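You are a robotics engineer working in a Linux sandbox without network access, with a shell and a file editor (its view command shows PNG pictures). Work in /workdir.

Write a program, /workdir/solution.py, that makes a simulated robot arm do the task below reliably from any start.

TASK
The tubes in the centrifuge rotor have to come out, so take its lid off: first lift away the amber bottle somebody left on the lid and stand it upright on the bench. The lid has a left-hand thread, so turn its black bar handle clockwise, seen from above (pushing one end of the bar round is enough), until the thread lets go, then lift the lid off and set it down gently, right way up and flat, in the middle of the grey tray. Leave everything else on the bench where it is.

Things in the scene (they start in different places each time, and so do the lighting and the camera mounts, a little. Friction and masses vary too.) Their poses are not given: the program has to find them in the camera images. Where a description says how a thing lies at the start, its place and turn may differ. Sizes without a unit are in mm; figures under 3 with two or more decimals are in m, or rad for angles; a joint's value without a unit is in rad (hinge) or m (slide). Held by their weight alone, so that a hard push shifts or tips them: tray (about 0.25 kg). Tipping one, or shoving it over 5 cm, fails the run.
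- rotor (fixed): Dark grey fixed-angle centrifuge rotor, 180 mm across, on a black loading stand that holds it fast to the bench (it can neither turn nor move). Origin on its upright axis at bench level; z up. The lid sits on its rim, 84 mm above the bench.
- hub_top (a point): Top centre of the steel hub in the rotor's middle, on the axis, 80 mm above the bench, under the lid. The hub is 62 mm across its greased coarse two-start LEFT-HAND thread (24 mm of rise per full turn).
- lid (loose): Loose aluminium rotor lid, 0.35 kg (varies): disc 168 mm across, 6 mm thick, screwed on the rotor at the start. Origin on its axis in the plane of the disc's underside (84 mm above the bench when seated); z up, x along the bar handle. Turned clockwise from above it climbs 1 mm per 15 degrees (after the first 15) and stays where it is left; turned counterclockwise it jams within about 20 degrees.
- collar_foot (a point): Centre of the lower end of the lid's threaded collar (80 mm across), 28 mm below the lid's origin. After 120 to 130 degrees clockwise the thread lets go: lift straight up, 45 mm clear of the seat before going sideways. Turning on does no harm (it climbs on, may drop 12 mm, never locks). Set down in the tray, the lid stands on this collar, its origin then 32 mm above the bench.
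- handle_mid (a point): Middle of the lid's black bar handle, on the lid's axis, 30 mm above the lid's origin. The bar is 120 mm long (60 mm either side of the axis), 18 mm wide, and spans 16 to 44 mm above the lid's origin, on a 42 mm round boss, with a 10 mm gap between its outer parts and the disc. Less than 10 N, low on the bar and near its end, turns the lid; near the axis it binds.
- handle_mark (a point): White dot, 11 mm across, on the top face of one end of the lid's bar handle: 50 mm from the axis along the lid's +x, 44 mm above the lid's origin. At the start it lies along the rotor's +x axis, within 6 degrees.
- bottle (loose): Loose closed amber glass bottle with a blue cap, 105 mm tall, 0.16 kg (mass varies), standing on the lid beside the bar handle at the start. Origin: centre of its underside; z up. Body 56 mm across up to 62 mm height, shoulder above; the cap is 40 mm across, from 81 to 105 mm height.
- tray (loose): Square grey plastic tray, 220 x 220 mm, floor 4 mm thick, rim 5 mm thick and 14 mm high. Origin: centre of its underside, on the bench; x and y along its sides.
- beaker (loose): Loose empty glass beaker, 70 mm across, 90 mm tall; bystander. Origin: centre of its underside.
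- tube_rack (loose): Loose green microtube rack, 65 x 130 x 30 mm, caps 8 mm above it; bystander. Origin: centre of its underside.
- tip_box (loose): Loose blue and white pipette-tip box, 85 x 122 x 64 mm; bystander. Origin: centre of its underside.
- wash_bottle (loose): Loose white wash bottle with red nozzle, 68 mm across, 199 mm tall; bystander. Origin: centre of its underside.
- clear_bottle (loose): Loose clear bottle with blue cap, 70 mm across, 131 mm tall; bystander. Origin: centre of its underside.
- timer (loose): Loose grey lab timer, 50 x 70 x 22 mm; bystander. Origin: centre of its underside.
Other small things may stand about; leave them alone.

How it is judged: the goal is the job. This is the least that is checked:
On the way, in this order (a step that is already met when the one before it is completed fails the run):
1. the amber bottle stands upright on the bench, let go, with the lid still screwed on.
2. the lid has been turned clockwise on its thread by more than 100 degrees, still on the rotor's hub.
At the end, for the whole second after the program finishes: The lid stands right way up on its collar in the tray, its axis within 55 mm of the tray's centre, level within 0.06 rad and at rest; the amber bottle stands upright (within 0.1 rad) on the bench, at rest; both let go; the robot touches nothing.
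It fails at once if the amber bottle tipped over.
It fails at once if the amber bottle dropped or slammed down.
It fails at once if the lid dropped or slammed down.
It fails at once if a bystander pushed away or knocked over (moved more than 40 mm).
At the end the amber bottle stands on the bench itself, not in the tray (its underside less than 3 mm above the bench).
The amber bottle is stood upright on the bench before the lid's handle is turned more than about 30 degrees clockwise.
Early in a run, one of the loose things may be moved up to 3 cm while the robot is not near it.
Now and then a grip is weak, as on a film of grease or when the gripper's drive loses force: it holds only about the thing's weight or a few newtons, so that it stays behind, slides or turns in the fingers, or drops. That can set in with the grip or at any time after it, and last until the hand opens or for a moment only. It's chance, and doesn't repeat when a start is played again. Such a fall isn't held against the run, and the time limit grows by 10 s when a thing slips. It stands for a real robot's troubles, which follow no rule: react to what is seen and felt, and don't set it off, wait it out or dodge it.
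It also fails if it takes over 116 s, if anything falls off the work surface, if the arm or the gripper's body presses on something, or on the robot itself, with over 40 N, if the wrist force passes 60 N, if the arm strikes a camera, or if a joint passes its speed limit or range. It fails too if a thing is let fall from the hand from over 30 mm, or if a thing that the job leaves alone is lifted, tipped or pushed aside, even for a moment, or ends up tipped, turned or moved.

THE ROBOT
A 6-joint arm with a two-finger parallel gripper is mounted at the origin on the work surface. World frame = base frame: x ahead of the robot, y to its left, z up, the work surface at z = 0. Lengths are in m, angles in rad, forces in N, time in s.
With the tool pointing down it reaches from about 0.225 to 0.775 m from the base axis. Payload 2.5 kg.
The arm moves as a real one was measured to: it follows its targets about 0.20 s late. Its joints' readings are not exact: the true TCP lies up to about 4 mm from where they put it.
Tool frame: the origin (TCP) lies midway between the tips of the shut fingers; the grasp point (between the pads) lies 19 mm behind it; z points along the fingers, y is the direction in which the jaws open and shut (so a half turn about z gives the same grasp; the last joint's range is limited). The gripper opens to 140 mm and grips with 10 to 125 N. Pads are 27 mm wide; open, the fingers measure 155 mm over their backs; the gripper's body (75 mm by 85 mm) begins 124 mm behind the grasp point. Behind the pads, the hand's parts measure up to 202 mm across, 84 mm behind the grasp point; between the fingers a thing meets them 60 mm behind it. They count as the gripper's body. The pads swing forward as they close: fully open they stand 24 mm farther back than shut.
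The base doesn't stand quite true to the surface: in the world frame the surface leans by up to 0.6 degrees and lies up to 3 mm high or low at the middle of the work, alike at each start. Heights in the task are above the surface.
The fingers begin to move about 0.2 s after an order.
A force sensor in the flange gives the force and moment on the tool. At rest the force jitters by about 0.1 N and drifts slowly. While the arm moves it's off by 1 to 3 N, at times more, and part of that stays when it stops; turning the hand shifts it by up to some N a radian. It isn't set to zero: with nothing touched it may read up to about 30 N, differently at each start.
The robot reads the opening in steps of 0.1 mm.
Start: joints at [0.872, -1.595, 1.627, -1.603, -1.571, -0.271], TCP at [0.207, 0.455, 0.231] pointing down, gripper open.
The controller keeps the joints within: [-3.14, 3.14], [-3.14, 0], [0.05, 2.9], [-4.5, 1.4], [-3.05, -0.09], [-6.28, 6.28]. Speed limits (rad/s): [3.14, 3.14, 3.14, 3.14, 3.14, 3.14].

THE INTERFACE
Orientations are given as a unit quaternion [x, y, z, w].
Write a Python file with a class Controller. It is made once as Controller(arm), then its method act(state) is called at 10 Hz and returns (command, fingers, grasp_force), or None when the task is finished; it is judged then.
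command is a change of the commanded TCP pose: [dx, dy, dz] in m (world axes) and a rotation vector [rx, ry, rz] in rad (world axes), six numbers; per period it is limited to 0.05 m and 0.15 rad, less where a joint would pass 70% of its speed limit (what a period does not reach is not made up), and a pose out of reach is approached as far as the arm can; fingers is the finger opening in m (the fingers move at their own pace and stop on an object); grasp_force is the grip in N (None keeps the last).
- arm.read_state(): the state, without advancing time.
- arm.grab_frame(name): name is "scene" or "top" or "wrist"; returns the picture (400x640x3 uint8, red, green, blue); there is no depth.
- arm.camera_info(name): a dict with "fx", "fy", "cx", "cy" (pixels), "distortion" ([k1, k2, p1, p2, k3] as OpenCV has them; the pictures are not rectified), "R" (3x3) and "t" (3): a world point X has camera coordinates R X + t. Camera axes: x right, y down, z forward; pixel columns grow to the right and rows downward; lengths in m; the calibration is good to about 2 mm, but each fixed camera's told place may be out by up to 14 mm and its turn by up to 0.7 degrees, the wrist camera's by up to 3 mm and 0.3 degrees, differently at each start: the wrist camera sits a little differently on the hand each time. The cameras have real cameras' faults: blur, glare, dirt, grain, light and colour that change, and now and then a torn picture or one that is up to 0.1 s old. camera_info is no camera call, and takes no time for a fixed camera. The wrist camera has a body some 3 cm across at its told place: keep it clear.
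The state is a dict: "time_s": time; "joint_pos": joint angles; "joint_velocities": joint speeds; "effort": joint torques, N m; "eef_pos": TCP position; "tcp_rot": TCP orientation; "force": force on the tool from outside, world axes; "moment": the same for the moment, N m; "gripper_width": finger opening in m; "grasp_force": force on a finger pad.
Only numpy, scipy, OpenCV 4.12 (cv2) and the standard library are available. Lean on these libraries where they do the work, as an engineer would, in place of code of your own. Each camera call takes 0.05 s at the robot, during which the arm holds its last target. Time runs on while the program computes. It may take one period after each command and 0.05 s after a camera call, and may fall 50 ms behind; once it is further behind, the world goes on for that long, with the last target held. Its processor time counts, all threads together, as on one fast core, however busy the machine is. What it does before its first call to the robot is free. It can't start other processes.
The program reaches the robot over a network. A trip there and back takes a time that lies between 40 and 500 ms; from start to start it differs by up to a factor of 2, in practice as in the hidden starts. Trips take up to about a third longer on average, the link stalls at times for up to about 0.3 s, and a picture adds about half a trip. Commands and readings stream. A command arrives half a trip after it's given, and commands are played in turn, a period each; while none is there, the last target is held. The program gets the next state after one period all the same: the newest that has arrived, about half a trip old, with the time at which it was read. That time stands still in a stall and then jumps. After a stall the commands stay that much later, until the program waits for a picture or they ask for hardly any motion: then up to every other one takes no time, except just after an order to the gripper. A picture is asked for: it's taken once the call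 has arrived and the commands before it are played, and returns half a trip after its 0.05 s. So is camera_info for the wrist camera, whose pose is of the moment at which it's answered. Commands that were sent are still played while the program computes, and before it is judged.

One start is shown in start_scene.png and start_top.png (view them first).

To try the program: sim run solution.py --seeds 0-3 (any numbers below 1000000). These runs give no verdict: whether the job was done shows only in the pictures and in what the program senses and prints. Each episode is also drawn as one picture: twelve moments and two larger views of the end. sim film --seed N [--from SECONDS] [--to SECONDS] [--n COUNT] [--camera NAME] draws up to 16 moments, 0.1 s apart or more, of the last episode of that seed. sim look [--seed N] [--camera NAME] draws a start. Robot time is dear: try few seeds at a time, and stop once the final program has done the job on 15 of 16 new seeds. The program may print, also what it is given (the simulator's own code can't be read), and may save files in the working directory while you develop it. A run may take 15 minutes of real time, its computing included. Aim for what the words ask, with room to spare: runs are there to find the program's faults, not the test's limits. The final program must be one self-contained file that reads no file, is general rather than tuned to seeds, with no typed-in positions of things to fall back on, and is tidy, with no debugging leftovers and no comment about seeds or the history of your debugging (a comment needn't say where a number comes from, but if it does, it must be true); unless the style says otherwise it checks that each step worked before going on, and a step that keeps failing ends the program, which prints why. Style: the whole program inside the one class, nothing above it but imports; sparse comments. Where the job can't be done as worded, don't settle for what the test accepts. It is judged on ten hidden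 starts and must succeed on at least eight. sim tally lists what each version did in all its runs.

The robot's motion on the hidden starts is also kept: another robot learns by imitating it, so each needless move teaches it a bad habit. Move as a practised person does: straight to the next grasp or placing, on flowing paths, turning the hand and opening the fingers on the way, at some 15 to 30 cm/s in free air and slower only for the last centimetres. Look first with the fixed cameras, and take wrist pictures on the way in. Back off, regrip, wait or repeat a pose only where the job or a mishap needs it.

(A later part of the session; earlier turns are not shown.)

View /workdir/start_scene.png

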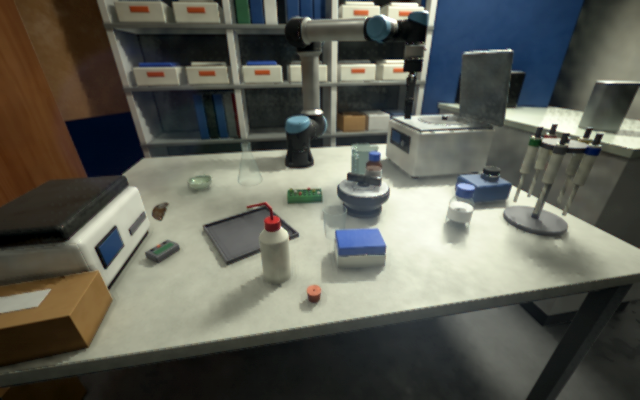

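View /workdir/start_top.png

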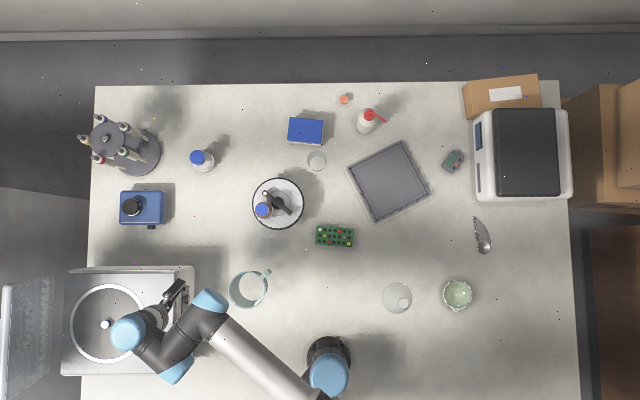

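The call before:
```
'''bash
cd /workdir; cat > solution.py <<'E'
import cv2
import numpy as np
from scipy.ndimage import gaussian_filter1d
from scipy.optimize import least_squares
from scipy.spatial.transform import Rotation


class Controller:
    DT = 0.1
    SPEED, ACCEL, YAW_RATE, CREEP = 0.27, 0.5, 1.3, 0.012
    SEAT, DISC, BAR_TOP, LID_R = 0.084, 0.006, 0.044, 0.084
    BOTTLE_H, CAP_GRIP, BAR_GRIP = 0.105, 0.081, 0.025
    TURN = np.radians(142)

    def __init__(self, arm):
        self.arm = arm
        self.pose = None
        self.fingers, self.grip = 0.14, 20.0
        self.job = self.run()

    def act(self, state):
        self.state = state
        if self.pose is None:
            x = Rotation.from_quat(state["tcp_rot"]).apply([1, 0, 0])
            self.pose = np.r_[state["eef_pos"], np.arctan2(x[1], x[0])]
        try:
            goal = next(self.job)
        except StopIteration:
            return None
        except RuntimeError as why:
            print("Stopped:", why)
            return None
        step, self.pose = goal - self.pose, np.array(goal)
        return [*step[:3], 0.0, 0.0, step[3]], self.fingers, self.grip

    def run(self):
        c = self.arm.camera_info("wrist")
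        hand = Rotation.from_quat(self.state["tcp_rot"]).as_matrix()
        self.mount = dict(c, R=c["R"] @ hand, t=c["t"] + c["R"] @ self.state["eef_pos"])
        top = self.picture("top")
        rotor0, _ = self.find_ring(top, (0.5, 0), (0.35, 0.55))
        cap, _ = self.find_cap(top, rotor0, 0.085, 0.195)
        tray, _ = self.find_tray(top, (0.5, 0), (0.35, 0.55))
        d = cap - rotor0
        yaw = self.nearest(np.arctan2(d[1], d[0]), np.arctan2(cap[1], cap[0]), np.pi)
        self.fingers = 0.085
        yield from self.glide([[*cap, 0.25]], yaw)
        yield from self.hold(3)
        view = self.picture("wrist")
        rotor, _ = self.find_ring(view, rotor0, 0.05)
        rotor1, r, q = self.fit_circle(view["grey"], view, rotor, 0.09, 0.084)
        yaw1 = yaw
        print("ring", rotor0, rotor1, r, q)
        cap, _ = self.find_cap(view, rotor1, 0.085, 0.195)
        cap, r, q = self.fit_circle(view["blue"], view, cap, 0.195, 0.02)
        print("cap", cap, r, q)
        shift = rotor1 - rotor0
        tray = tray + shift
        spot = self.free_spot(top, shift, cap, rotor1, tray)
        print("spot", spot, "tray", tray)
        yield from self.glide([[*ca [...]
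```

```text
seed 1: stopped at 25.27 s: the force at the wrist passed 60 N (25.27 s, 0.09 s of it while the program computed)
  peaks (forces smoothed over 0.04 s; joint_speed as a share of its limit): {'wrist_N': 60.9, 'joint_speed': 0.34}
  printed:
    ring [ 0.584 -0.276] [ 0.58958875 -0.30301635] 0.08339643708293717 0.8416666666666667
    cap [ 0.55925525 -0.34062431] 0.019788885024161533 0.7333333333333333
    spot [ 0.438 -0.416] tray [0.46558875 0.14098365]
    touch 0.08592888339390718 0.07939999999999994
    ring [ 0.59293462 -0.30549014] 0.08340911364613261 0.8583333333333333 bias [-0.00165113  0.00198014] bar 158.0 0.52182275
    lift [-2.4514643  -5.17587451 -4.52705159]
    tray [0.49358875 0.13298365] 0.6039725
    touch 0.057295628954438536 0.05059999999999999
seed 2: ran (27.37 s, 0.09 s of it while the program computed)
  peaks (forces smoothed over 0.04 s; joint_speed as a share of its limit): {'wrist_N': 44.46, 'joint_speed': 0.48}
  printed:
    ring [ 0.413 -0.27 ] [ 0.39577654 -0.27523851] 0.08260729328723293 0.8666666666666667
    cap [ 0.44251524 -0.2847512 ] 0.01959609264124099 1.0
    spot [ 0.578 -0.236] tray [0.56277654 0.09476149]
    touch 0.0824934055904037 0.07699999999999993
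    ring [ 0.3962506  -0.27515413] 0.08274158315408069 0.8833333333333333 bias [-0.0001431  -0.00028989] bar 84.5 0.48142242
    lift [-3.81405387 -0.61238454 -3.6647244 ]
    tray [0.57477654 0.10676149] 0.5001464
    touch 0.059486381547616 0.05419999999999999
seed 1 drawn, picture: /workdir/pics/film_30_1.png
seed 2 drawn, picture: /workdir/pics/film_30_2.png
2 run

 3.58 cmd  494.4 -185.5 246.9   52 |  428.1  -34.7 243.5   55 | F  -1.2   0.0  -1.9 M  0.01  0.02 -0.00 | w  85  85.0 g 20  0.0 glide
 3.68 cmd  505.3 -209.9 247.5   51 |  439.0  -59.1 244.1   54 | F  -1.1   0.4  -2.1 M  0.01  0.03 -0.00 | w  85  85.0 g 20  0.0 glide
 3.77 cmd  516.3 -234.2 248.0   51 |  449.0  -81.4 244.7   54 | F  -0.2   1.0  -0.4 M  0.01  0.03 -0.00 | w  85  85.0 g 20  0.0 glide
 3.88 cmd  527.0 -258.1 248.6   51 |  459.9 -105.8 245.4   53 | F  -1.3   0.7  -1.3 M  0.02  0.02 -0.01 | w  85  85.0 g 20  0.0 glide
 3.98 cmd  536.0 -278.3 249.1   50 |  470.8 -130.3 246.0   53 | F  -2.3   0.6  -2.1 M  0.01  0.02 -0.00 | w  85  85.0 g 20  0.0 glide
 4.08 cmd  543.0 -293.9 249.5   50 |  481.6 -154.7 246.7   52 | F  -0.9   1.3  -0.5 M  0.01  0.03  0.00 | w  85  85.0 g 20  0.0 glide
 4.18 cmd  548.0 -305.0 249.8   50 |  493.5 -181.2 247.4   52 | F  -0.9  -0.4  -0.0 M  0.01  0.02 -0.02 | w  85  85.0 g 20  0.0 glide
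 4.28 cmd  550.9 -311.6 249.9   50 |  504.4 -205.6 248.0   51 | F  -0.7   0.8  -0.5 M  0.02  0.02  0.00 | w  85  85.0 g 20  0.0 glide
 4.38 cmd  552.0 -314.0 250.0   50 |  515.2 -229.8 248.6   51 | F  -0.7   0.8   0.9 M -0.02  0.01 -0.00 | w  85  85.0 g 20  0.0 glide
 4.48 cmd  552.0 -314.0 250.0   50 |  525.3 -252.7 249.1   51 | F  -0.4   0.0   0.5 M -0.05 -0.01 -0.02 | w  85  85.0 g 20  0.0 hold
 4.57 cmd  552.0 -314.0 250.0   50 |  532.7 -269.6 249.4   51 | F   0.7  -0.4   0.3 M -0.06 -0.01 -0.02 | w  85  85.0 g 20  0.0 hold
 4.68 cmd  552.0 -314.0 250.0   50 |  541.0 -288.7 249.6   50 | F  -0.1  -1.2  -0.6 M -0.08 -0.02 -0.01 | w  85  85.0 g 20  0.0 hold
 4.78 cmd  552.3 -315.2 248.2   50 |  546.1 -300.5 249.7   50 | F  -0.3  -0.9  -0.2 M -0.07 -0.03 -0.01 | w  85  85.0 g 20  0.0 glide
 5.40 cmd  553.3 -318.7 243.0   50 |  552.0 -314.0 250.0   50 | F  -0.7   0.3   0.5 M  0.03  0.00 -0.01 | w  85  85.0 g 20  0.0 glide
 5.50 cmd  554.9 -324.5 234.2   50 |  552.0 -314.0 250.0   50 | F  -0.6   0.3   0.5 M  0.03  0.02 -0.01 | w  85  85.0 g 20  0.0 glide
 5.61 cmd  557.0 -332.3 221.7   50 |  552.0 -314.0 250.0   50 | F  -0.8   0.4   0.7 M  0.03  0.01 -0.00 | w  85  85.0 g 20  0.0 glide
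 5.70 cmd  558.8 -338.8 204.9   50 |  552.0 -314.0 250.0   50 | F  -0.7   0.4   0.6 M  0.04  0.01 -0.01 | w  85  85.0 g 20  0.0 glide
 5.81 cmd  559.3 -340.6 190.2   50 |  552.2 -314.6 249.1   50 | F  -1.1   0.0   0.7 M  0.05  0.02 -0.01 | w  85  85.0 g 20  0.0 glide
 5.89 cmd  559.3 -340.6 179.5   50 |  552.6 -316.0 247.1   50 | F  -1.3   0.4  -0.0 M  0.04  0.02 -0.01 | w  85  85.0 g 20  0.0 glide
 6.01 cmd  559.3 -340.6 173.1   50 |  553.7 -319.7 241.7   50 | F  -1.4   0.3   0.9 M  0.07  0.03 -0.01 | w  85  85.0 g 20  0.0 glide
 6.11 cmd  559.3 -340.6 171.0   50 |  555.2 -325.0 233.4   50 | F  -1.2   1.3   0.4 M  0.04  0.03 -0.01 | w  85  85.0 g 20  0.0 glide
 6.21 cmd  559.3 -340.6 171.0   50 |  557.0 -331.4 221.3   50 | F  -1.2   0.3   1.2 M -0.01  0.00 -0.01 | w   0  85.0 g 20  0.0 close
 6.30 cmd  559.3 -340.6 171.0   50 |  558.2 -336.1 208.3   50 | F  -0.4  -0.3  -0.6 M -0.03  0.00  0.00 | w   0  85.0 g 20  0.0 close
 6.41 cmd  559.3 -340.6 171.0   50 |  558.9 -339.0 193.7   50 | F  -0.4   0.4   0.7 M -0.01  0.00 -0.02 | w   0  85.0 g 20  0.0 close
 6.51 cmd  559.3 -340.6 171.0   50 |  559.1 -340.0 183.2   50 | F   0.1  -0.8  -0.3 M  0.01  0.00 -0.03 | w   0  85.0 g 20  0.0 close
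 6.57 cmd  559.3 -340.6 171.0   50 |  559.1 -340.3 178.8   50 | F  -0.5   0.7  -0.4 M  0.02  0.01 -0.01 | w   0  85.0 g 20  0.0 close
 6.70 cmd  559.3 -340.6 171.0   50 |  559.2 -340.5 173.3   50 | F  -1.4  -0.7   0.5 M  0.02  0.01 -0.02 | w   0  85.0 g 20  0.0 close
 6.81 cmd  559.3 -340.6 171.0   50 |  559.2 -340.6 171.8   50 | F  -0.4   0.3  -0.2 M  0.02  0.01 -0.01 | w   0  68.9 g 20  0.0 close
 6.90 cmd  559.3 -340.6 171.0   50 |  559.2 -340.6 171.3   50 | F  -0.6   0.2   0.0 M  0.02  0.02 -0.01 | w   0  46.0 g 20  0.0 close
 7.00 cmd  559.3 -340.6 173.5   50 |  559.3 -340.7 171.4   50 | F  -0.9   0.7   4.1 M  0.27  0.32 -0.01 | w   0  38.6 g 20 21.9 glide
 7.08 cmd  559.3 -340.6 180.8   50 |  559.3 -340.7 171.4   50 | F  -0.9   0.7   4.6 M  0.30  0.35 -0.01 | w   0  38.6 g 20 22.0 glide
 7.20 cmd  559.3 -340.6 193.0   50 |  559.3 -340.7 171.4   50 | F  -1.0   0.5   4.6 M  0.32  0.38 -0.01 | w   0  38.6 g 20 22.0 glide
 7.28 cmd  556.8 -342.1 207.6   50 |  559.3 -340.7 171.4   50 | F  -0.7   0.7   4.6 M  0.31  0.37 -0.01 | w   0  38.6 g 20 22.0 glide
 7.41 cmd  547.0 -348.2 217.0   50 |  559.3 -340.7 171.4   50 | F  -0.9   0.4   4.0 M  0.27  0.32 -0.02 | w   0  38.6 g 20 21.9 glide
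 7.51 cmd  530.6 -358.4 220.8   50 |  559.2 -340.5 171.8   50 | F  -0.8  -0.1  -1.9 M  0.03  0.02 -0.01 | w   0  38.6 g 20 21.5 glide
 7.59 cmd  509.7 -371.4 221.0   50 |  559.1 -340.5 174.1   50 | F  -0.7  -0.1  -2.8 M  0.02  0.02 -0.01 | w   0  38.6 g 20 21.5 glide
 7.71 cmd  487.0 -385.5 221.0   50 |  559.1 -340.5 182.0   50 | F  -0.1  -0.0  -2.5 M  0.03  0.00 -0.01 | w   0  38.6 g 20 21.5 glide
 7.80 cmd  466.3 -398.4 220.7   50 |  558.5 -341.0 191.8   50 | F  -0.8  -0.1  -1.1 M  0.07 -0.06 -0.02 | w   0  38.6 g 20 21.5 glide
 7.91 cmd  450.6 -408.2 214.8   50 |  554.4 -343.8 204.2   50 | F  -0.1   0.1  -1.3 M  0.12 -0.14 -0.01 | w   0  38.6 g 20 21.5 glide
 8.01 cmd  441.3 -414.0 201.9   50 |  545.0 -349.8 212.9   50 | F  -0.2   1.3  -0.9 M  0.12 -0.13 -0.01 | w   0  38.6 g 20 21.5 glide
 8.11 cmd  438.0 -416.0 181.5   50 |  530.1 -359.2 217.7   50 | F   0.3   0.7  -1.2 M  0.10 -0.10 -0.02 | w   0  38.6 g 20 21.5 glide
 8.20 cmd  438.0 -416.0 156.1   50 |  512.8 -370.1 219.6   50 | F  -0.2   2.0  -2.8 M  0.06 -0.03 -0.01 | w   0  38.6 g 20 21.5 glide
 8.31 cmd  438.0 -416.0 132.9   50 |  490.5 -384.1 220.3   50 | F  -1.8   0.7  -1.3 M -0.02  0.08 -0.02 | w   0  38.6 g 20 21.5 glide
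 8.41 cmd  438.0 -416.0 114.6   50 |  471.4 -396.0 218.6   50 | F  -0.2  -0.4  -0.7 M -0.05  0.15 -0.00 | w   0  38.6 g 20 21.5 glide
 8.51 cmd  438.0 -416.0 101.2   50 |  456.3 -405.4 212.2   50 | F  -1.3  -0.7  -1.1 M -0.06  0.18 -0.02 | w   0  38.6 g 20 21.5 glide
 8.59 cmd  438.0 -416.0  92.6   50 |  447.8 -410.7 202.2   50 | F  -1.7   0.5  -0.9 M -0.03  0.14 -0.01 | w   0  38.6 g 20 20.2 glide
 8.68 cmd  438.0 -416.0  89.0   50 |  442.5 -414.2 186.1   50 | F  -0.8  -0.2  -2.0 M  0.02  0.06 -0.02 | w   0  38.4 g 20 21.4 glide
 8.80 cmd  438.0 -416.0  87.8   50 |  439.7 -415.8 160.7   50 | F  -0.6  -1.0  -2.0 M  0.01  0.03 -0.02 | w   0  38.4 g 20 21.4 touch_down
 8.90 cmd  438.0 -416.0  86.6   50 |  438.8 -416.2 139.2   50 | F  -1.6  -1.1  -3.5 M  0.01  0.02 -0.02 | w   0  38.4 g 20 21.4 touch_down
 9.01 cmd  438.0 -416.0  85.4   50 |  438.3 -416.2 119.5   50 | F  -0.9  -0.5  -3.9 M  0.02  0.02 -0.03 | w   0  38.4 g 20 21.4 touch_down
 9.11 cmd  438.0 -416.0  84.2   50 |  438.1 -416.0 105.7   50 | F  -1.3  -1.1  -2.4 M  0.02  0.02 -0.01 | w   0  38.4 g 20 21.4 touch_down
 9.19 cmd  438.0 -416.0  83.0   50 |  438.0 -415.9  97.8   50 | F  -0.3  -0.1  -1.5 M  0.03  0.01 -0.02 | w   0  38.4 g 20 21.4 touch_down
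 9.30 cmd  438.0 -416.0  81.8   50 |  437.9 -415.8  91.7   50 | F  -0.5   0.9  -2.2 M  0.03  0.02  0.00 | w   0  38.4 g 20 21.4 touch_down
 9.38 cmd  438.0 -416.0  80.6   50 |  437.9 -415.9  89.5   50 | F  -1.2  -0.7  -2.0 M  0.03  0.02 -0.01 | w   0  38.4 g 20 21.4 touch_down
 9.51 cmd  438.0 -416.0  79.4   50 |  437.9 -415.9  86.9   50 | F  -0.7  -0.3  -1.8 M  0.03  0.00 -0.02 | w   0  38.4 g 20 21.4 touch_down
 9.60 cmd  438.0 -416.0  85.9   50 |  438.0 -416.2  85.9   50 | F  -1.5  -0.2   6.3 M -0.05  0.34 -0.00 | w   0  38.4 g 20 21.9 touch_down
 9.71 cmd  438.0 -416.0  85.9   50 |  438.2 -416.7  85.5   50 | F  -2.9   1.9  19.8 M  0.83  1.01 -0.01 | w  70  38.4 g 20 22.9 hold
 9.79 cmd  438.0 -416.0  85.9   50 |  438.5 -417.0  85.3   50 | F  -4.2   2.8  28.7 M  1.29  1.19 -0.00 | w  70  38.4 g 20 23.6 hold
 9.88 cmd  438.0 -416.0  85.9   50 |  438.9 -417.4  85.1   50 | F  -4.8   4.0  37.2 M  1.63  1.35  0.00 | w  70  38.4 g 20 24.3 hold
10.00 cmd  438.0 -416.0  85.9   50 |  439.2 -417.9  84.7   50 | F  -5.6   5.2  44.7 M  1.75  1.41  0.01 | w  70  38.4 g 20 25.2 hold
10.11 cmd  438.0 -416.0  87.4   51 |  439.1 -417.7  85.1   50 | F   0.1  -2.5  16.8 M -0.78 -0.59 -0.02 | w  70  38.4 g 20 22.9 glide
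10.21 cmd  438.0 -416.0  91.6   52 |  438.5 -416.7  85.4   50 | F   0.4  -1.0   5.0 M -0.27 -0.43 -0.04 | w  70  38.4 g 20 22.1 glide
10.28 cmd  438.0 -416.0  98.8   55 |  438.2 -416.2  85.4   50 | F  -0.6  -0.7  -0.3 M  0.05  0.06 -0.02 | w  70  46.3 g 20  0.0 glide
10.40 cmd  438.0 -416.0 108.7   59 |  438.0 -416.0  85.7   50 | F  -0.3  -0.3   0.0 M  0.02  0.02 -0.02 | w  70  69.9 g 20  0.0 glide
10.50 cmd  438.0 -416.0 121.6   64 |  438.0 -416.0  85.8   50 | F  -0.4  -0.3   0.1 M  0.02  0.01 -0.03 | w  70  70.0 g 20  0.0 glide
10.60 cmd  438.0 -416.0 137.2   70 |  438.0 -416.0  86.3   50 | F   0.3  -0.3  -0.4 M  0.01  0.02 -0.02 | w  70  70.0 g 20  0.0 glide
10.69 cmd  438.2 -415.9 155.0   76 |  438.0 -415.9  87.8   51 | F  -0.6  -0.8  -0.6 M  0.01  0.03 -0.02 | w  70  70.0 g 20  0.0 glide
10.81 cmd  440.9 -413.9 170.3   82 |  438.0 -415.9  92.5   53 | F  -0.8   0.4  -0.9 M  0.01  0.02 -0.02 | w  70  70.0 g 20  0.0 glide
10.88 cmd  446.9 -409.4 181.0   89 |  438.0 -416.0  97.3   55 | F  -0.1  -0.4  -1.0 M  0.01  0.02 -0.02 | w  70  70.0 g 20  0.0 glide
11.01 cmd  456.4 -402.3 187.6   96 |  438.0 -416.0 108.8   59 | F  -0.5  -0.3  -0.8 M  0.01  0.02 -0.01 | w  70  70.0 g 20  0.0 glide
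11.11 cmd  469.2 -392.7 190.0  104 |  438.1 -416.1 121.2   64 | F  -0.4   0.0  -0.3 M  0.00  0.02 -0.01 | w  70  70.0 g 20  0.0 glide
11.18 cmd  484.6 -381.3 190.0  111 |  438.2 -416.1 131.0   67 | F  -0.4   0.3   0.2 M  0.02  0.00  0.00 | w  70  70.0 g 20  0.0 glide
11.31 cmd  500.9 -369.1 190.0  118 |  439.3 -415.6 152.0   75 | F  -0.2   2.3   0.8 M -0.03  0.04  0.01 | w  70  70.0 g 20  0.0 glide
11.41 cmd  517.3 -356.9 190.0  125 |  442.3 -413.4 166.2   82 | F   1.1   1.0  -1.5 M -0.04  0.05  0.01 | w  70  70.0 g 20  0.0 glide
11.51 cmd  533.6 -344.8 190.0  132 |  448.1 -409.0 177.1   88 | F   1.3  -0.0  -0.9 M -0.05  0.06  0.02 | w  70  70.0 g 20  0.0 glide
11.61 cmd  548.4 -333.7 190.0  138 |  457.2 -402.3 184.2   95 | F  -0.6   1.4  -0.1 M -0.04  0.03  0.04 | w  70  70.0 g 20  0.0 glide
11.68 cmd  561.0 -324.3 190.0  143 |  466.0 -395.7 187.1  101 | F  -0.4   0.4  -0.2 M -0.03  0.02  0.04 | w  70  70.0 g 20  0.0 glide
11.81 cmd  571.3 -316.6 190.0  148 |  483.5 -382.7 189.1  110 | F   1.4   2.8   0.1 M -0.01 -0.01  0.05 | w  70  70.0 g 20  0.0 glide
11.90 cmd  579.3 -310.7 190.0  152 |  497.7 -372.1 189.7  116 | F   0.9   3.7   2.1 M  0.00 -0.03  0.06 | w  70  70.0 g 20  0.0 glide
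11.98 cmd  585.0 -306.4 190.0  155 |  511.1 -362.2 189.9  122 | F   2.1   1.4  -0.2 M  0.01 -0.05  0.07 | w  70  70.0 g 20  0.0 glide
12.11 cmd  588.4 -303.9 190.0  157 |  530.8 -347.4 190.0  130 | F   2.1   4.8  -1.9 M  0.03 -0.08  0.07 | w  70  70.0 g 20  0.0 glide
12.18 cmd  589.6 -303.0 190.0  157 |  541.8 -339.2 190.1  135 | F   1.1   4.7   0.9 M  0.04 -0.10  0.08 | w  70  70.0 g 20  0.0 glide
12.30 cmd  589.6 -303.0 190.0  157 |  556.9 -327.8 190.0  142 | F   2.5   4.8   1.1 M  0.07 -0.10  0.09 | w  70  70.0 g 20  0.0 hold
12.41 cmd  589.6 -303.0 190.0  157 |  568.4 -319.1 190.0  147 | F   0.9   4.9   1.5 M  0.07 -0.11  0.10 | w  70  70.0 g 20  0.0 hold
12.51 cmd  589.6 -303.0 190.0  157 |  576.7 -312.8 190.0  151 | F   0.4   6.0   2.2 M  0.08 -0.10  0.08 | w  70  70.0 g 20  0.0 hold
12.60 cmd  589.7 -303.0 188.0  158 |  582.3 -308.5 190.0  154 | F   0.9   6.3   0.7 M  0.08 -0.12  0.09 | w  50  70.0 g 20  0.0 glide
13.22 cmd  590.1 -303.0 182.0  158 |  589.6 -303.0 190.0  157 | F   0.7   5.4  -0.1 M  0.04 -0.07  0.09 | w  50  70.0 g 20  0.0 glide
13.31 cmd  590.7 -303.0 172.0  158 |  589.6 -303.0 190.0  157 | F   0.9   5.4   0.2 M  0.04 -0.07  0.09 | w  50  70.0 g 20  0.0 glide
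13.43 cmd  591.5 -303.0 158.0  158 |  589.6 -303.0 190.0  157 | F   0.9   5.5  -0.1 M  0.03 -0.07  0.10 | w  50  70.0 g 20  0.0 glide
13.52 cmd  592.1 -303.0 141.0  158 |  589.6 -303.0 189.9  158 | F   0.7   5.7   0.4 M  0.04 -0.07  0.09 | w  50  70.0 g 20  0.0 glide
13.62 cmd  592.2 -303.0 127.0  158 |  589.7 -303.1 188.7  158 | F   1.1   5.5   0.3 M  0.04 -0.08  0.09 | w  50  67.6 g 20  0.0 glide
13.72 cmd  592.2 -303.0 117.0  158 |  590.0 -303.1 185.1  158 | F   0.7   6.0  -0.0 M  0.05 -0.07  0.09 | w  50  50.2 g 20  0.0 glide
13.82 cmd  592.2 -303.0 111.0  158 |  590.5 -303.1 178.3  158 | F   1.8   5.9  -0.6 M  0.05 -0.07  0.08 | w  50  50.0 g 20  0.0 glide
13.91 cmd  592.2 -303.0 109.0  158 |  591.0 -303.2 170.1  158 | F   0.9   5.4   0.4 M  0.04 -0.06  0.09 | w  50  50.0 g 20  0.0 glide
14.01 cmd  592.2 -303.0 109.0  158 |  591.7 -303.2 156.9  158 | F   1.6   4.9   0.3 M  0.04 -0.07  0.09 | w   0  50.0 g 40  0.0 close
14.12 cmd  592.2 -303.0 109.0  158 |  592.1 -303.2 140.2  158 | F   1.0   5.9  -0.1 M  0.05 -0.07  0.09 | w   0  50.0 g 40  0.0 close
14.22 cmd  592.2 -303.0 109.0  158 |  592.2 -303.1 127.8  158 | F   0.7   5.8   1.2 M  0.05 -0.07  0.08 | w   0  50.0 g 40  0.0 close
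14.32 cmd  592.2 -303.0 109.0  158 |  592.1 -303.0 118.6  158 | F   0.2   6.0   0.0 M  0.04 -0.07  0.10 | w   0  50.0 g 40  0.0 close
14.43 cmd  592.2 -303.0 109.0  158 |  592.1 -303.0 113.1  158 | F   1.0   5.8  -0.7 M  0.04 -0.07  0.09 | w   0  50.0 g 40  0.0 close
14.51 cmd  592.2 -303.0 109.0  158 |  592.1 -303.0 110.8  158 | F   0.6   6.3  -0.7 M  0.04 -0.07  0.09 | w   0  50.0 g 40  0.0 close
14.62 cmd  592.2 -303.0 109.0  158 |  592.1 -303.0 109.6  158 | F   1.0   6.3  -0.2 M  0.05 -0.08  0.08 | w   0  27.7 g 40  0.0 close
14.72 cmd  592.2 -303.0 109.0  158 |  592.3 -303.1 109.6  158 | F   0.3   6.5   3.1 M  0.27  0.04  0.07 | w   0  15.8 g 40 41.5 
14.82 cmd  592.2 -303.0 109.0  157 |  592.3 -303.1 109.6  158 | F   0.0   6.6   5.2 M  0.38  0.25  0.08 | w   0  15.8 g 40 41.7 
14.88 cmd  592.2 -303.0 109.0  155 |  592.3 -303.1 109.6  158 | F   0.1   7.0   5.5 M  0.40  0.28  0.07 | w   0  15.8 g 40 41.7 
15.02 cmd  592.2 -303.0 109.1  153 |  592.3 -303.1 109.5  158 | F  -0.1   6.6   5.8 M  0.42  0.31  0.07 | w   0  15.8 g 40 41.7 
15.12 cmd  592.2 -303.0 109.1  150 |  592.3 -303.1 109.5  158 | F  -0.2   6.9   5.9 M  0.42  0.32  0.08 | w   0  15.8 g 40 41.7 
15.22 cmd  592.2 -303.0 109.1  147 |  592.3 -303.1 109.5  158 | F   0.0   6.8   5.1 M  0.32  0.21  0.18 | w   0  15.8 g 40 41.7 
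15.32 cmd  592.2 -303.0 109.1  143 |  592.4 -303.2 109.6  157 | F   0.9   5.9   4.4 M  0.13  0.03  0.21 | w   0  15.8 g 40 41.6 
15.40 cmd  592.2 -303.0 109.4  139 |  592.4 -303.2 109.6  157 | F   1.1   5.8   4.9 M  0.11  0.03  0.20 | w   0  15.8 g 40 41.6 
15.53 cmd  592.2 -303.0 109.7  135 |  592.4 -303.2 109.6  155 | F   0.5   5.8   4.5 M  0.08  0.02  0.20 | w   0  15.8 g 40 41.6 
15.62 cmd  592.2 -303.0 110.0  130 |  592.4 -303.2 109.6  153 | F   0.2   5.1   4.0 M  0.08  0.02  0.21 | w   0  15.8 g 40 41.6 
15.72 cmd  592.2 -303.0 110.4  125 |  592.4 -303.2 109.6  150 | F   0.7   5.6   3.7 M  0.06  0.02  0.20 | w   0  15.8 g 40 41.6 
15.82 cmd  592.2 -303.0 110.7  119 |  592.4 -303.2 109.6  147 | F   0.8   5.6   3.3 M  0.06  0.03  0.19 | w   0  15.8 g 40 41.6 
15.93 cmd  592.2 -303.0 111.1  114 |  592.3 -303.1 109.6  144 | F   1.0   6.1   3.7 M  0.28  0.00  0.17 | w   0  15.8 g 40 41.5 
16.00 cmd  592.2 -303.0 111.5  108 |  592.3 -303.1 109.7  141 | F   1.0   4.1   4.7 M  0.24  0.06  0.16 | w   0  15.8 g 40 41.6 
16.12 cmd  592.2 -303.0 111.9  102 |  592.4 -303.1 110.1  136 | F   0.8   3.9   3.8 M  0.14  0.06  0.15 | w   0  15.8 g 40 41.6 
16.23 cmd  592.2 -303.0 112.3   96 |  592.4 -303.1 110.4  131 | F   0.6   4.9   4.2 M  0.21  0.02  0.15 | w   0  15.8 g 40 41.5 
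16.29 cmd  592.2 -303.0 112.7   90 |  592.4 -303.1 110.6  127 | F   1.6   4.9   4.5 M  0.20  0.01  0.16 | w   0  15.8 g 40 41.5 
16.41 cmd  592.2 -303.0 113.1   84 |  592.4 -303.1 111.0  121 | F   1.7   4.0   4.2 M  0.25 -0.05  0.14 | w   0  15.8 g 40 41.6 
16.52 cmd  592.2 -303.0 113.5   78 |  592.4 -303.1 111.4  115 | F   0.6   3.5   3.8 M  0.17 -0.03  0.13 | w   0  15.8 g 40 41.6 
16.62 cmd  592.2 -303.0 113.9   72 |  592.4 -303.1 111.8  110 | F   2.1   3.6   4.0 M  0.18 -0.05  0.14 | w   0  15.8 g 40 41.5 
16.73 cmd  592.2 -303.0 114.3   66 |  592.4 -303.1 112.2  103 | F   1.4   3.6   3.8 M  0.17 -0.11  0.13 | w   0  15.8 g 40 41.5 
16.82 cmd  592.2 -303.0 114.7   60 |  592.4 -303.1 112.6   97 | F   1.2   2.8   2.5 M  0.07 -0.08  0.11 | w   0  15.8 g 40 41.5 
16.92 cmd  592.2 -303.0 115.0   55 |  592.4 -303.1 113.0   92 | F   2.1   1.7   4.0 M  0.10 -0.10  0.11 | w   0  15.8 g 40 41.5 
17.02 cmd  592.2 -303.0 115.4   49 |  592.4 -303.1 113.4   85 | F   1.3   1.3   4.4 M  0.06 -0.07  0.10 | w   0  15.8 g 40 41.6 
17.12 cmd  592.2 -303.0 115.7   44 |  592.4 -303.2 113.8   79 | F   0.7   1.9   3.3 M  0.05 -0.11  0.10 | w   0  15.8 g 40 41.5 
17.23 cmd  592.2 -303.0 116.1   39 |  592.4 -303.1 114.2   73 | F   0.9   1.6   2.0 M  0.04 -0.16  0.09 | w   0  15.8 g 40 41.5 
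17.32 cmd  592.2 -303.0 116.4   35 |  592.4 -303.2 114.6   67 | F   0.5   0.1   2.1 M  0.01 -0.08  0.08 | w   0  15.8 g 40 41.6 
17.41 cmd  592.2 -303.1 116.6   31 |  592.4 -303.2 114.9   63 | F  -0.1  -0.4   2.7 M -0.01 -0.15  0.07 | w   0  15.8 g 40 41.5 
17.49 cmd  592.2 -303.1 116.9   27 |  592.4 -303.2 115.3   58 | F   0.8  -0.2   3.0 M  0.00 -0.20  0.07 | w   0  15.8 g 40 41.5 
17.62 cmd  592.2 -303.1 117.1   24 |  592.5 -303.2 115.8   51 | F  -0.8   0.3   3.4 M -0.02 -0.15  0.07 | w   0  15.8 g 40 41.5 
17.72 cmd  592.2 -303.1 117.3   21 |  592.4 -303.2 116.1   46 | F   0.4   1.0   2.6 M -0.06 -0.22  0.07 | w   0  15.8 g 40 41.5 
17.82 cmd  592.2 -303.1 117.4   19 |  592.5 -303.2 116.4   41 | F  -0.0   0.3   3.0 M -0.06 -0.30  0.06 | w   0  15.8 g 40 41.5 
17.92 cmd  592.2 -303.1 117.5   17 |  592.5 -303.2 116.7   37 | F   0.0  -0.3   2.8 M -0.11 -0.35  0.05 | w   0  15.8 g 40 41.5 
18.02 cmd  592.2 -303.2 117.6   16 |  592.5 -303.2 117.0   32 | F  -0.9  -0.3   2.9 M -0.09 -0.27  0.05 | w   0  15.8 g 40 41.5 
18.12 cmd  592.2 -303.2 117.6   16 |  592.5 -303.3 117.3   28 | F  -0.8  -1.3   3.5 M -0.12 -0.29  0.03 | w   0  15.8 g 40 41.5 
18.19 cmd  592.2 -303.2 119.0   16 |  592.5 -303.3 117.4   26 | F  -0.5  -0.9   3.8 M -0.12 -0.33  0.02 | w   0  15.8 g 40 41.5 glide
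18.31 cmd  592.2 -303.2 120.7   16 |  592.5 -303.3 117.6   23 | F  -1.0  -1.1   2.5 M -0.15 -0.32  0.03 | w   0  15.8 g 40 41.5 glide
18.41 cmd  592.2 -303.2 122.4   16 |  592.5 -303.3 117.8   20 | F  -1.1  -1.3   3.0 M -0.16 -0.33  0.03 | w   0  15.8 g 40 41.5 glide
18.52 cmd  592.2 -303.2 124.2   16 |  592.5 -303.4 117.9   18 | F  -1.9  -0.6   3.2 M -0.20 -0.34  0.04 | w   0  15.8 g 40 41.5 glide
18.62 cmd  592.2 -303.2 125.9   16 |  592.5 -303.4 118.0   17 | F  -1.9  -1.2   2.4 M -0.18 -0.32  0.03 | w   0  15.8 g 40 41.5 glide
18.71 cmd  592.2 -303.2 127.7   16 |  592.4 -303.3 118.2   16 | F  -1.1  -1.5  -0.8 M -0.20 -0.45 -0.01 | w   0  15.8 g 40 41.2 glide
18.80 cmd  592.2 -303.2 129.0   16 |  592.2 -303.1 118.5   16 | F  -1.0  -0.3  -4.7 M  0.17 -0.49 -0.04 | w   0  15.8 g 40 40.8 glide
18.93 cmd  592.2 -303.2 129.0   16 |  592.2 -303.0 120.1   16 | F  -1.1  -0.6  -4.0 M  0.10 -0.55 -0.05 | w   0  15.8 g 40 40.8 hold
19.02 cmd  592.2 -303.2 129.0   16 |  592.2 -303.0 121.7   16 | F  -1.5  -0.8  -4.0 M  0.11 -0.53 -0.04 | w   0  15.8 g 40 40.8 hold
19.12 cmd  592.2 -303.2 129.0   16 |  592.2 -303.0 123.3   16 | F  -1.6  -0.9  -4.7 M  0.11 -0.52 -0.04 | w   0  15.8 g 40 40.8 hold
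19.21 cmd  592.2 -303.2 129.0   16 |  592.2 -303.0 124.8   16 | F  -1.7  -0.4  -4.1 M  0.18 -0.46 -0.04 | w   0  15.8 g 40 40.8 hold
19.32 cmd  592.2 -303.2 131.6   16 |  592.2 -303.0 126.6   16 | F  -0.9  -0.3  -4.3 M  0.19 -0.44 -0.03 | w   0  15.8 g 40 40.8 glide
19.41 cmd  592.2 -303.2 138.9   16 |  592.1 -303.0 127.7   16 | F  -1.3  -0.4  -4.3 M  0.14 -0.29 -0.04 | w   0  15.8 g 40 40.8 glide
19.52 cmd  592.2 -303.2 151.3   16 |  592.1 -303.0 128.3   16 | F  -2.0  -1.1  -4.3 M  0.10 -0.13 -0.05 | w   0  15.8 g 40 40.8 glide
19.62 cmd  592.0 -302.7 168.6   16 |  592.1 -303.0 128.5   16 | F  -2.2  -0.9  -4.1 M  0.09 -0.11 -0.04 | w   0  15.8 g 40 40.8 glide
19.72 cmd  590.0 -295.7 183.8   16 |  592.0 -303.0 128.6   16 | F  -2.5  -0.6  -4.0 M  0.08 -0.09 -0.05 | w   0  15.8 g 40 40.8 glide
19.82 cmd  585.8 -280.8 192.2   16 |  591.9 -303.0 129.3   16 | F  -2.4  -1.2  -4.5 M  0.03  0.04 -0.05 | w   0  15.8 g 40 40.8 glide
19.90 cmd  579.6 -259.0 194.0   16 |  591.9 -303.0 131.2   16 | F  -2.8  -0.6  -5.0 M  0.04  0.04 -0.04 | w   0  15.8 g 40 40.8 glide
20.01 cmd  572.3 -233.5 194.0   16 |  591.9 -303.0 137.7   16 | F  -3.0  -0.6  -5.0 M  0.04  0.04 -0.04 | w   0  15.8 g 40 40.8 glide
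20.12 cmd  564.9 -207.6 194.0   16 |  592.0 -302.9 149.4   16 | F  -3.3   0.2  -4.6 M  0.01  0.01 -0.03 | w   0  15.8 g 40 40.8 glide
20.22 cmd  557.6 -181.7 194.0   16 |  591.6 -301.2 163.6   16 | F  -3.5  -0.3  -3.7 M -0.11 -0.00 -0.04 | w   0  15.8 g 40 40.8 glide
20.32 cmd  550.2 -155.9 194.0   16 |  589.8 -294.7 176.9   16 | F  -2.7  -1.8  -4.0 M -0.16 -0.01 -0.04 | w   0  15.8 g 40 40.8 glide
20.41 cmd  542.8 -130.0 194.0   16 |  586.6 -283.1 185.6   16 | F  -3.0  -1.3  -3.5 M -0.16 -0.03 -0.03 | w   0  15.8 g 40 40.8 glide
20.50 cmd  535.4 -104.2 194.0   16 |  582.0 -266.3 190.3   16 | F  -2.2  -0.9  -3.6 M -0.10 -0.01 -0.05 | w   0  15.8 g 40 40.8 glide
20.62 cmd  528.1  -78.3 194.0   16 |  574.0 -237.6 192.9   16 | F  -3.6  -3.2  -3.7 M -0.01  0.01 -0.05 | w   0  15.8 g 40 40.8 glide
20.71 cmd  520.7  -52.5 194.0   16 |  568.2 -217.0 193.5   16 | F  -2.3  -0.6  -3.0 M  0.03  0.02 -0.04 | w   0  15.8 g 40 40.8 glide
20.82 cmd  513.3  -26.6 194.0   16 |  559.9 -187.2 193.9   16 | F  -3.5  -1.1  -3.2 M  0.03  0.03 -0.03 | w   0  15.8 g 40 40.8 glide
20.93 cmd  506.0   -0.7 194.0   16 |  552.6 -161.4 194.0   16 | F  -2.8  -1.6  -3.6 M  0.04  0.02 -0.03 | w   0  15.8 g 40 40.8 glide
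21.02 cmd  498.6   25.1 194.0   16 |  545.8 -137.8 194.0   16 | F  -2.5  -0.8  -3.2 M  0.04  0.03 -0.04 | w   0  15.8 g 40 40.8 glide
21.12 cmd  491.2   51.0 194.0   16 |  537.9 -109.7 194.0   16 | F  -2.8   0.3  -3.4 M  0.04  0.05 -0.04 | w   0  15.8 g 40 40.8 glide
21.21 cmd  483.9   76.8 194.0   16 |  531.7  -88.2 193.9   16 | F  -3.8  -0.6  -4.7 M  0.04  0.03 -0.05 | w   0  15.8 g 40 40.8 glide
21.32 cmd  476.8  101.8 194.0   16 |  523.2  -58.0 193.9   16 | F  -2.9  -1.1  -4.3 M  0.03  0.03 -0.05 | w   0  15.8 g 40 40.8 glide
21.43 cmd  470.9  122.2 191.9   16 |  515.8  -32.2 193.9   16 | F  -2.7  -1.0  -3.6 M  0.04  0.04 -0.04 | w   0  15.8 g 40 40.8 glide
21.52 cmd  467.0  136.1 184.6   16 |  508.4   -6.3 193.8   16 | F  -3.3  -0.7  -3.9 M  0.04  0.03 -0.04 | w   0  15.8 g 40 40.8 glide
21.62 cmd  465.6  141.0 171.3   16 |  501.1   19.5 193.8   16 | F  -3.7  -2.1  -4.7 M  0.04  0.03 -0.05 | w   0  15.8 g 40 40.8 glide
21.72 cmd  465.6  141.0 158.9   16 |  494.4   43.2 193.8   16 | F  -2.5  -1.1  -1.9 M  0.05  0.04 -0.03 | w   0  15.8 g 40 40.8 glide
21.82 cmd  465.6  141.0 151.6   16 |  486.4   70.9 193.7   16 | F  -2.9  -0.2  -1.6 M  0.11  0.04 -0.04 | w   0  15.8 g 40 40.8 glide
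21.91 cmd  465.6  141.0 149.0   16 |  480.7   90.9 193.3   16 | F  -4.4  -1.1  -3.6 M  0.13  0.07 -0.04 | w   0  15.8 g 40 40.8 glide
22.02 cmd  465.6  141.0 149.0   16 |  474.2  113.3 190.7   16 | F  -3.7   0.5  -3.4 M  0.23  0.09 -0.04 | w   0  15.8 g 40 40.8 hold
22.12 cmd  465.6  141.0 149.0   16 |  469.6  128.7 183.3   16 | F  -2.6   0.8  -4.2 M  0.27  0.10 -0.05 | w   0  15.8 g 40 40.8 hold
22.23 cmd  465.6  141.0 149.0   16 |  467.2  136.1 172.9   16 | F  -1.9  -0.0  -3.5 M  0.18  0.05 -0.04 | w   0  15.8 g 40 40.8 hold
22.32 cmd  466.5  140.7 147.1   16 |  466.1  139.2 162.6   16 | F  -2.6   0.0  -4.5 M  0.09  0.04 -0.03 | w   0  15.8 g 40 40.8 glide
22.97 cmd  469.2  140.0 141.4   16 |  465.3  141.0 148.7   16 | F  -2.8   0.2  -3.2 M  0.04  0.02 -0.03 | w   0  15.8 g 40 40.8 glide
23.06 cmd  473.7  138.7 132.0   16 |  465.3  141.0 148.7   16 | F  -2.9   0.2  -3.1 M  0.04  0.03 -0.04 | w   0  15.8 g 40 40.8 glide
23.13 cmd  479.9  136.9 118.8   16 |  465.4  141.0 148.7   16 | F  -2.8   0.1  -2.9 M  0.03  0.02 -0.03 | w   0  15.8 g 40 40.8 glide
23.27 cmd  487.2  134.8 102.1   16 |  465.4  141.0 148.6   16 | F  -2.8   0.2  -2.9 M  0.04  0.04 -0.03 | w   0  15.8 g 40 40.8 glide
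23.37 cmd  492.2  133.4  87.1   16 |  466.0  140.8 147.5   16 | F  -3.3  -0.5  -2.6 M  0.05  0.06 -0.04 | w   0  15.8 g 40 40.8 glide
23.47 cmd  493.6  133.0  75.6   16 |  467.6  140.4 144.2   16 | F  -2.9  -0.2  -2.6 M  0.05  0.07 -0.03 | w   0  15.8 g 40 40.8 glide
23.57 cmd  493.6  133.0  68.2   16 |  470.6  139.6 138.1   16 | F  -4.1   0.2  -3.2 M  0.05  0.10 -0.03 | w   0  15.8 g 40 40.8 glide
23.67 cmd  493.6  133.0  65.0   16 |  475.1  138.3 128.9   16 | F  -4.0  -0.6  -2.3 M  0.05  0.08 -0.02 | w   0  15.8 g 40 40.8 glide
23.77 cmd  493.6  133.0  63.8   16 |  481.0  136.7 116.0   16 | F  -2.5  -0.6  -3.3 M  0.03  0.02 -0.04 | w   0  15.8 g 20 40.8 touch_down
23.87 cmd  493.6  133.0  62.6   16 |  486.7  135.0 101.6   16 | F  -3.1  -0.0  -4.2 M  0.02 -0.04 -0.04 | w   0  15.8 g 20 40.8 touch_down
23.97 cmd  493.6  133.0  61.4   16 |  490.4  133.9  88.1   16 | F  -1.7   1.0  -3.4 M  0.01 -0.05 -0.03 | w   0  15.8 g 20 40.8 touch_down
24.07 cmd  493.6  133.0  60.2   16 |  492.2  133.3  77.4   16 | F  -3.2  -0.4  -4.7 M  0.02 -0.01 -0.05 | w   0  15.8 g 20 40.8 touch_down
24.15 cmd  493.6  133.0  59.0   16 |  492.7  133.1  71.3   16 | F  -3.4   0.0  -3.3 M  0.03  0.00 -0.04 | w   0  15.8 g 20 40.8 touch_down
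24.27 cmd  493.6  133.0  57.8   16 |  493.1  133.0  66.4   16 | F  -2.8  -0.4  -3.1 M  0.04  0.02 -0.03 | w   0  15.8 g 20 40.8 touch_down
24.37 cmd  493.6  133.0  56.6   16 |  493.2  133.0  64.1   16 | F  -2.8  -0.1  -3.9 M  0.04  0.03 -0.03 | w   0  15.8 g 20 40.8 touch_down
24.46 cmd  493.6  133.0  55.4   16 |  493.3  133.0  62.6   16 | F  -3.1  -0.3  -3.5 M  0.04  0.03 -0.03 | w   0  15.8 g 20 40.8 touch_down
24.55 cmd  493.6  133.0  54.2   16 |  493.3  133.0  61.4   16 | F  -2.5  -0.2  -4.0 M  0.04  0.03 -0.03 | w   0  15.8 g 20 40.8 touch_down
24.65 cmd  493.6  133.0  53.0   16 |  493.3  133.0  60.1   16 | F  -2.6   0.3  -3.9 M  0.03  0.03 -0.03 | w   0  15.8 g 20 40.8 touch_down
24.75 cmd  493.6  133.0  51.8   16 |  493.3  133.0  58.9   16 | F  -2.4   0.3  -4.0 M  0.04  0.03 -0.03 | w   0  15.8 g 20 40.8 touch_down
24.87 cmd  493.6  133.0  50.6   16 |  493.3  133.0  57.6   16 | F  -2.3   0.1  -1.1 M  0.15 -0.10 -0.04 | w   0  15.8 g 20 41.1 touch_down
24.96 cmd  493.6  133.0  57.3   16 |  493.9  133.0  57.3   16 | F  -6.9  -0.3  17.9 M -0.04  1.77 -0.03 | w   0  15.8 g 20 42.9 touch_down
25.06 cmd  493.6  133.0  57.3   16 |  494.6  133.0  57.1   16 | F -10.8  -0.6  33.4 M -0.08  2.98 -0.03 | w  60  15.8 g 20 44.4 hold
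```

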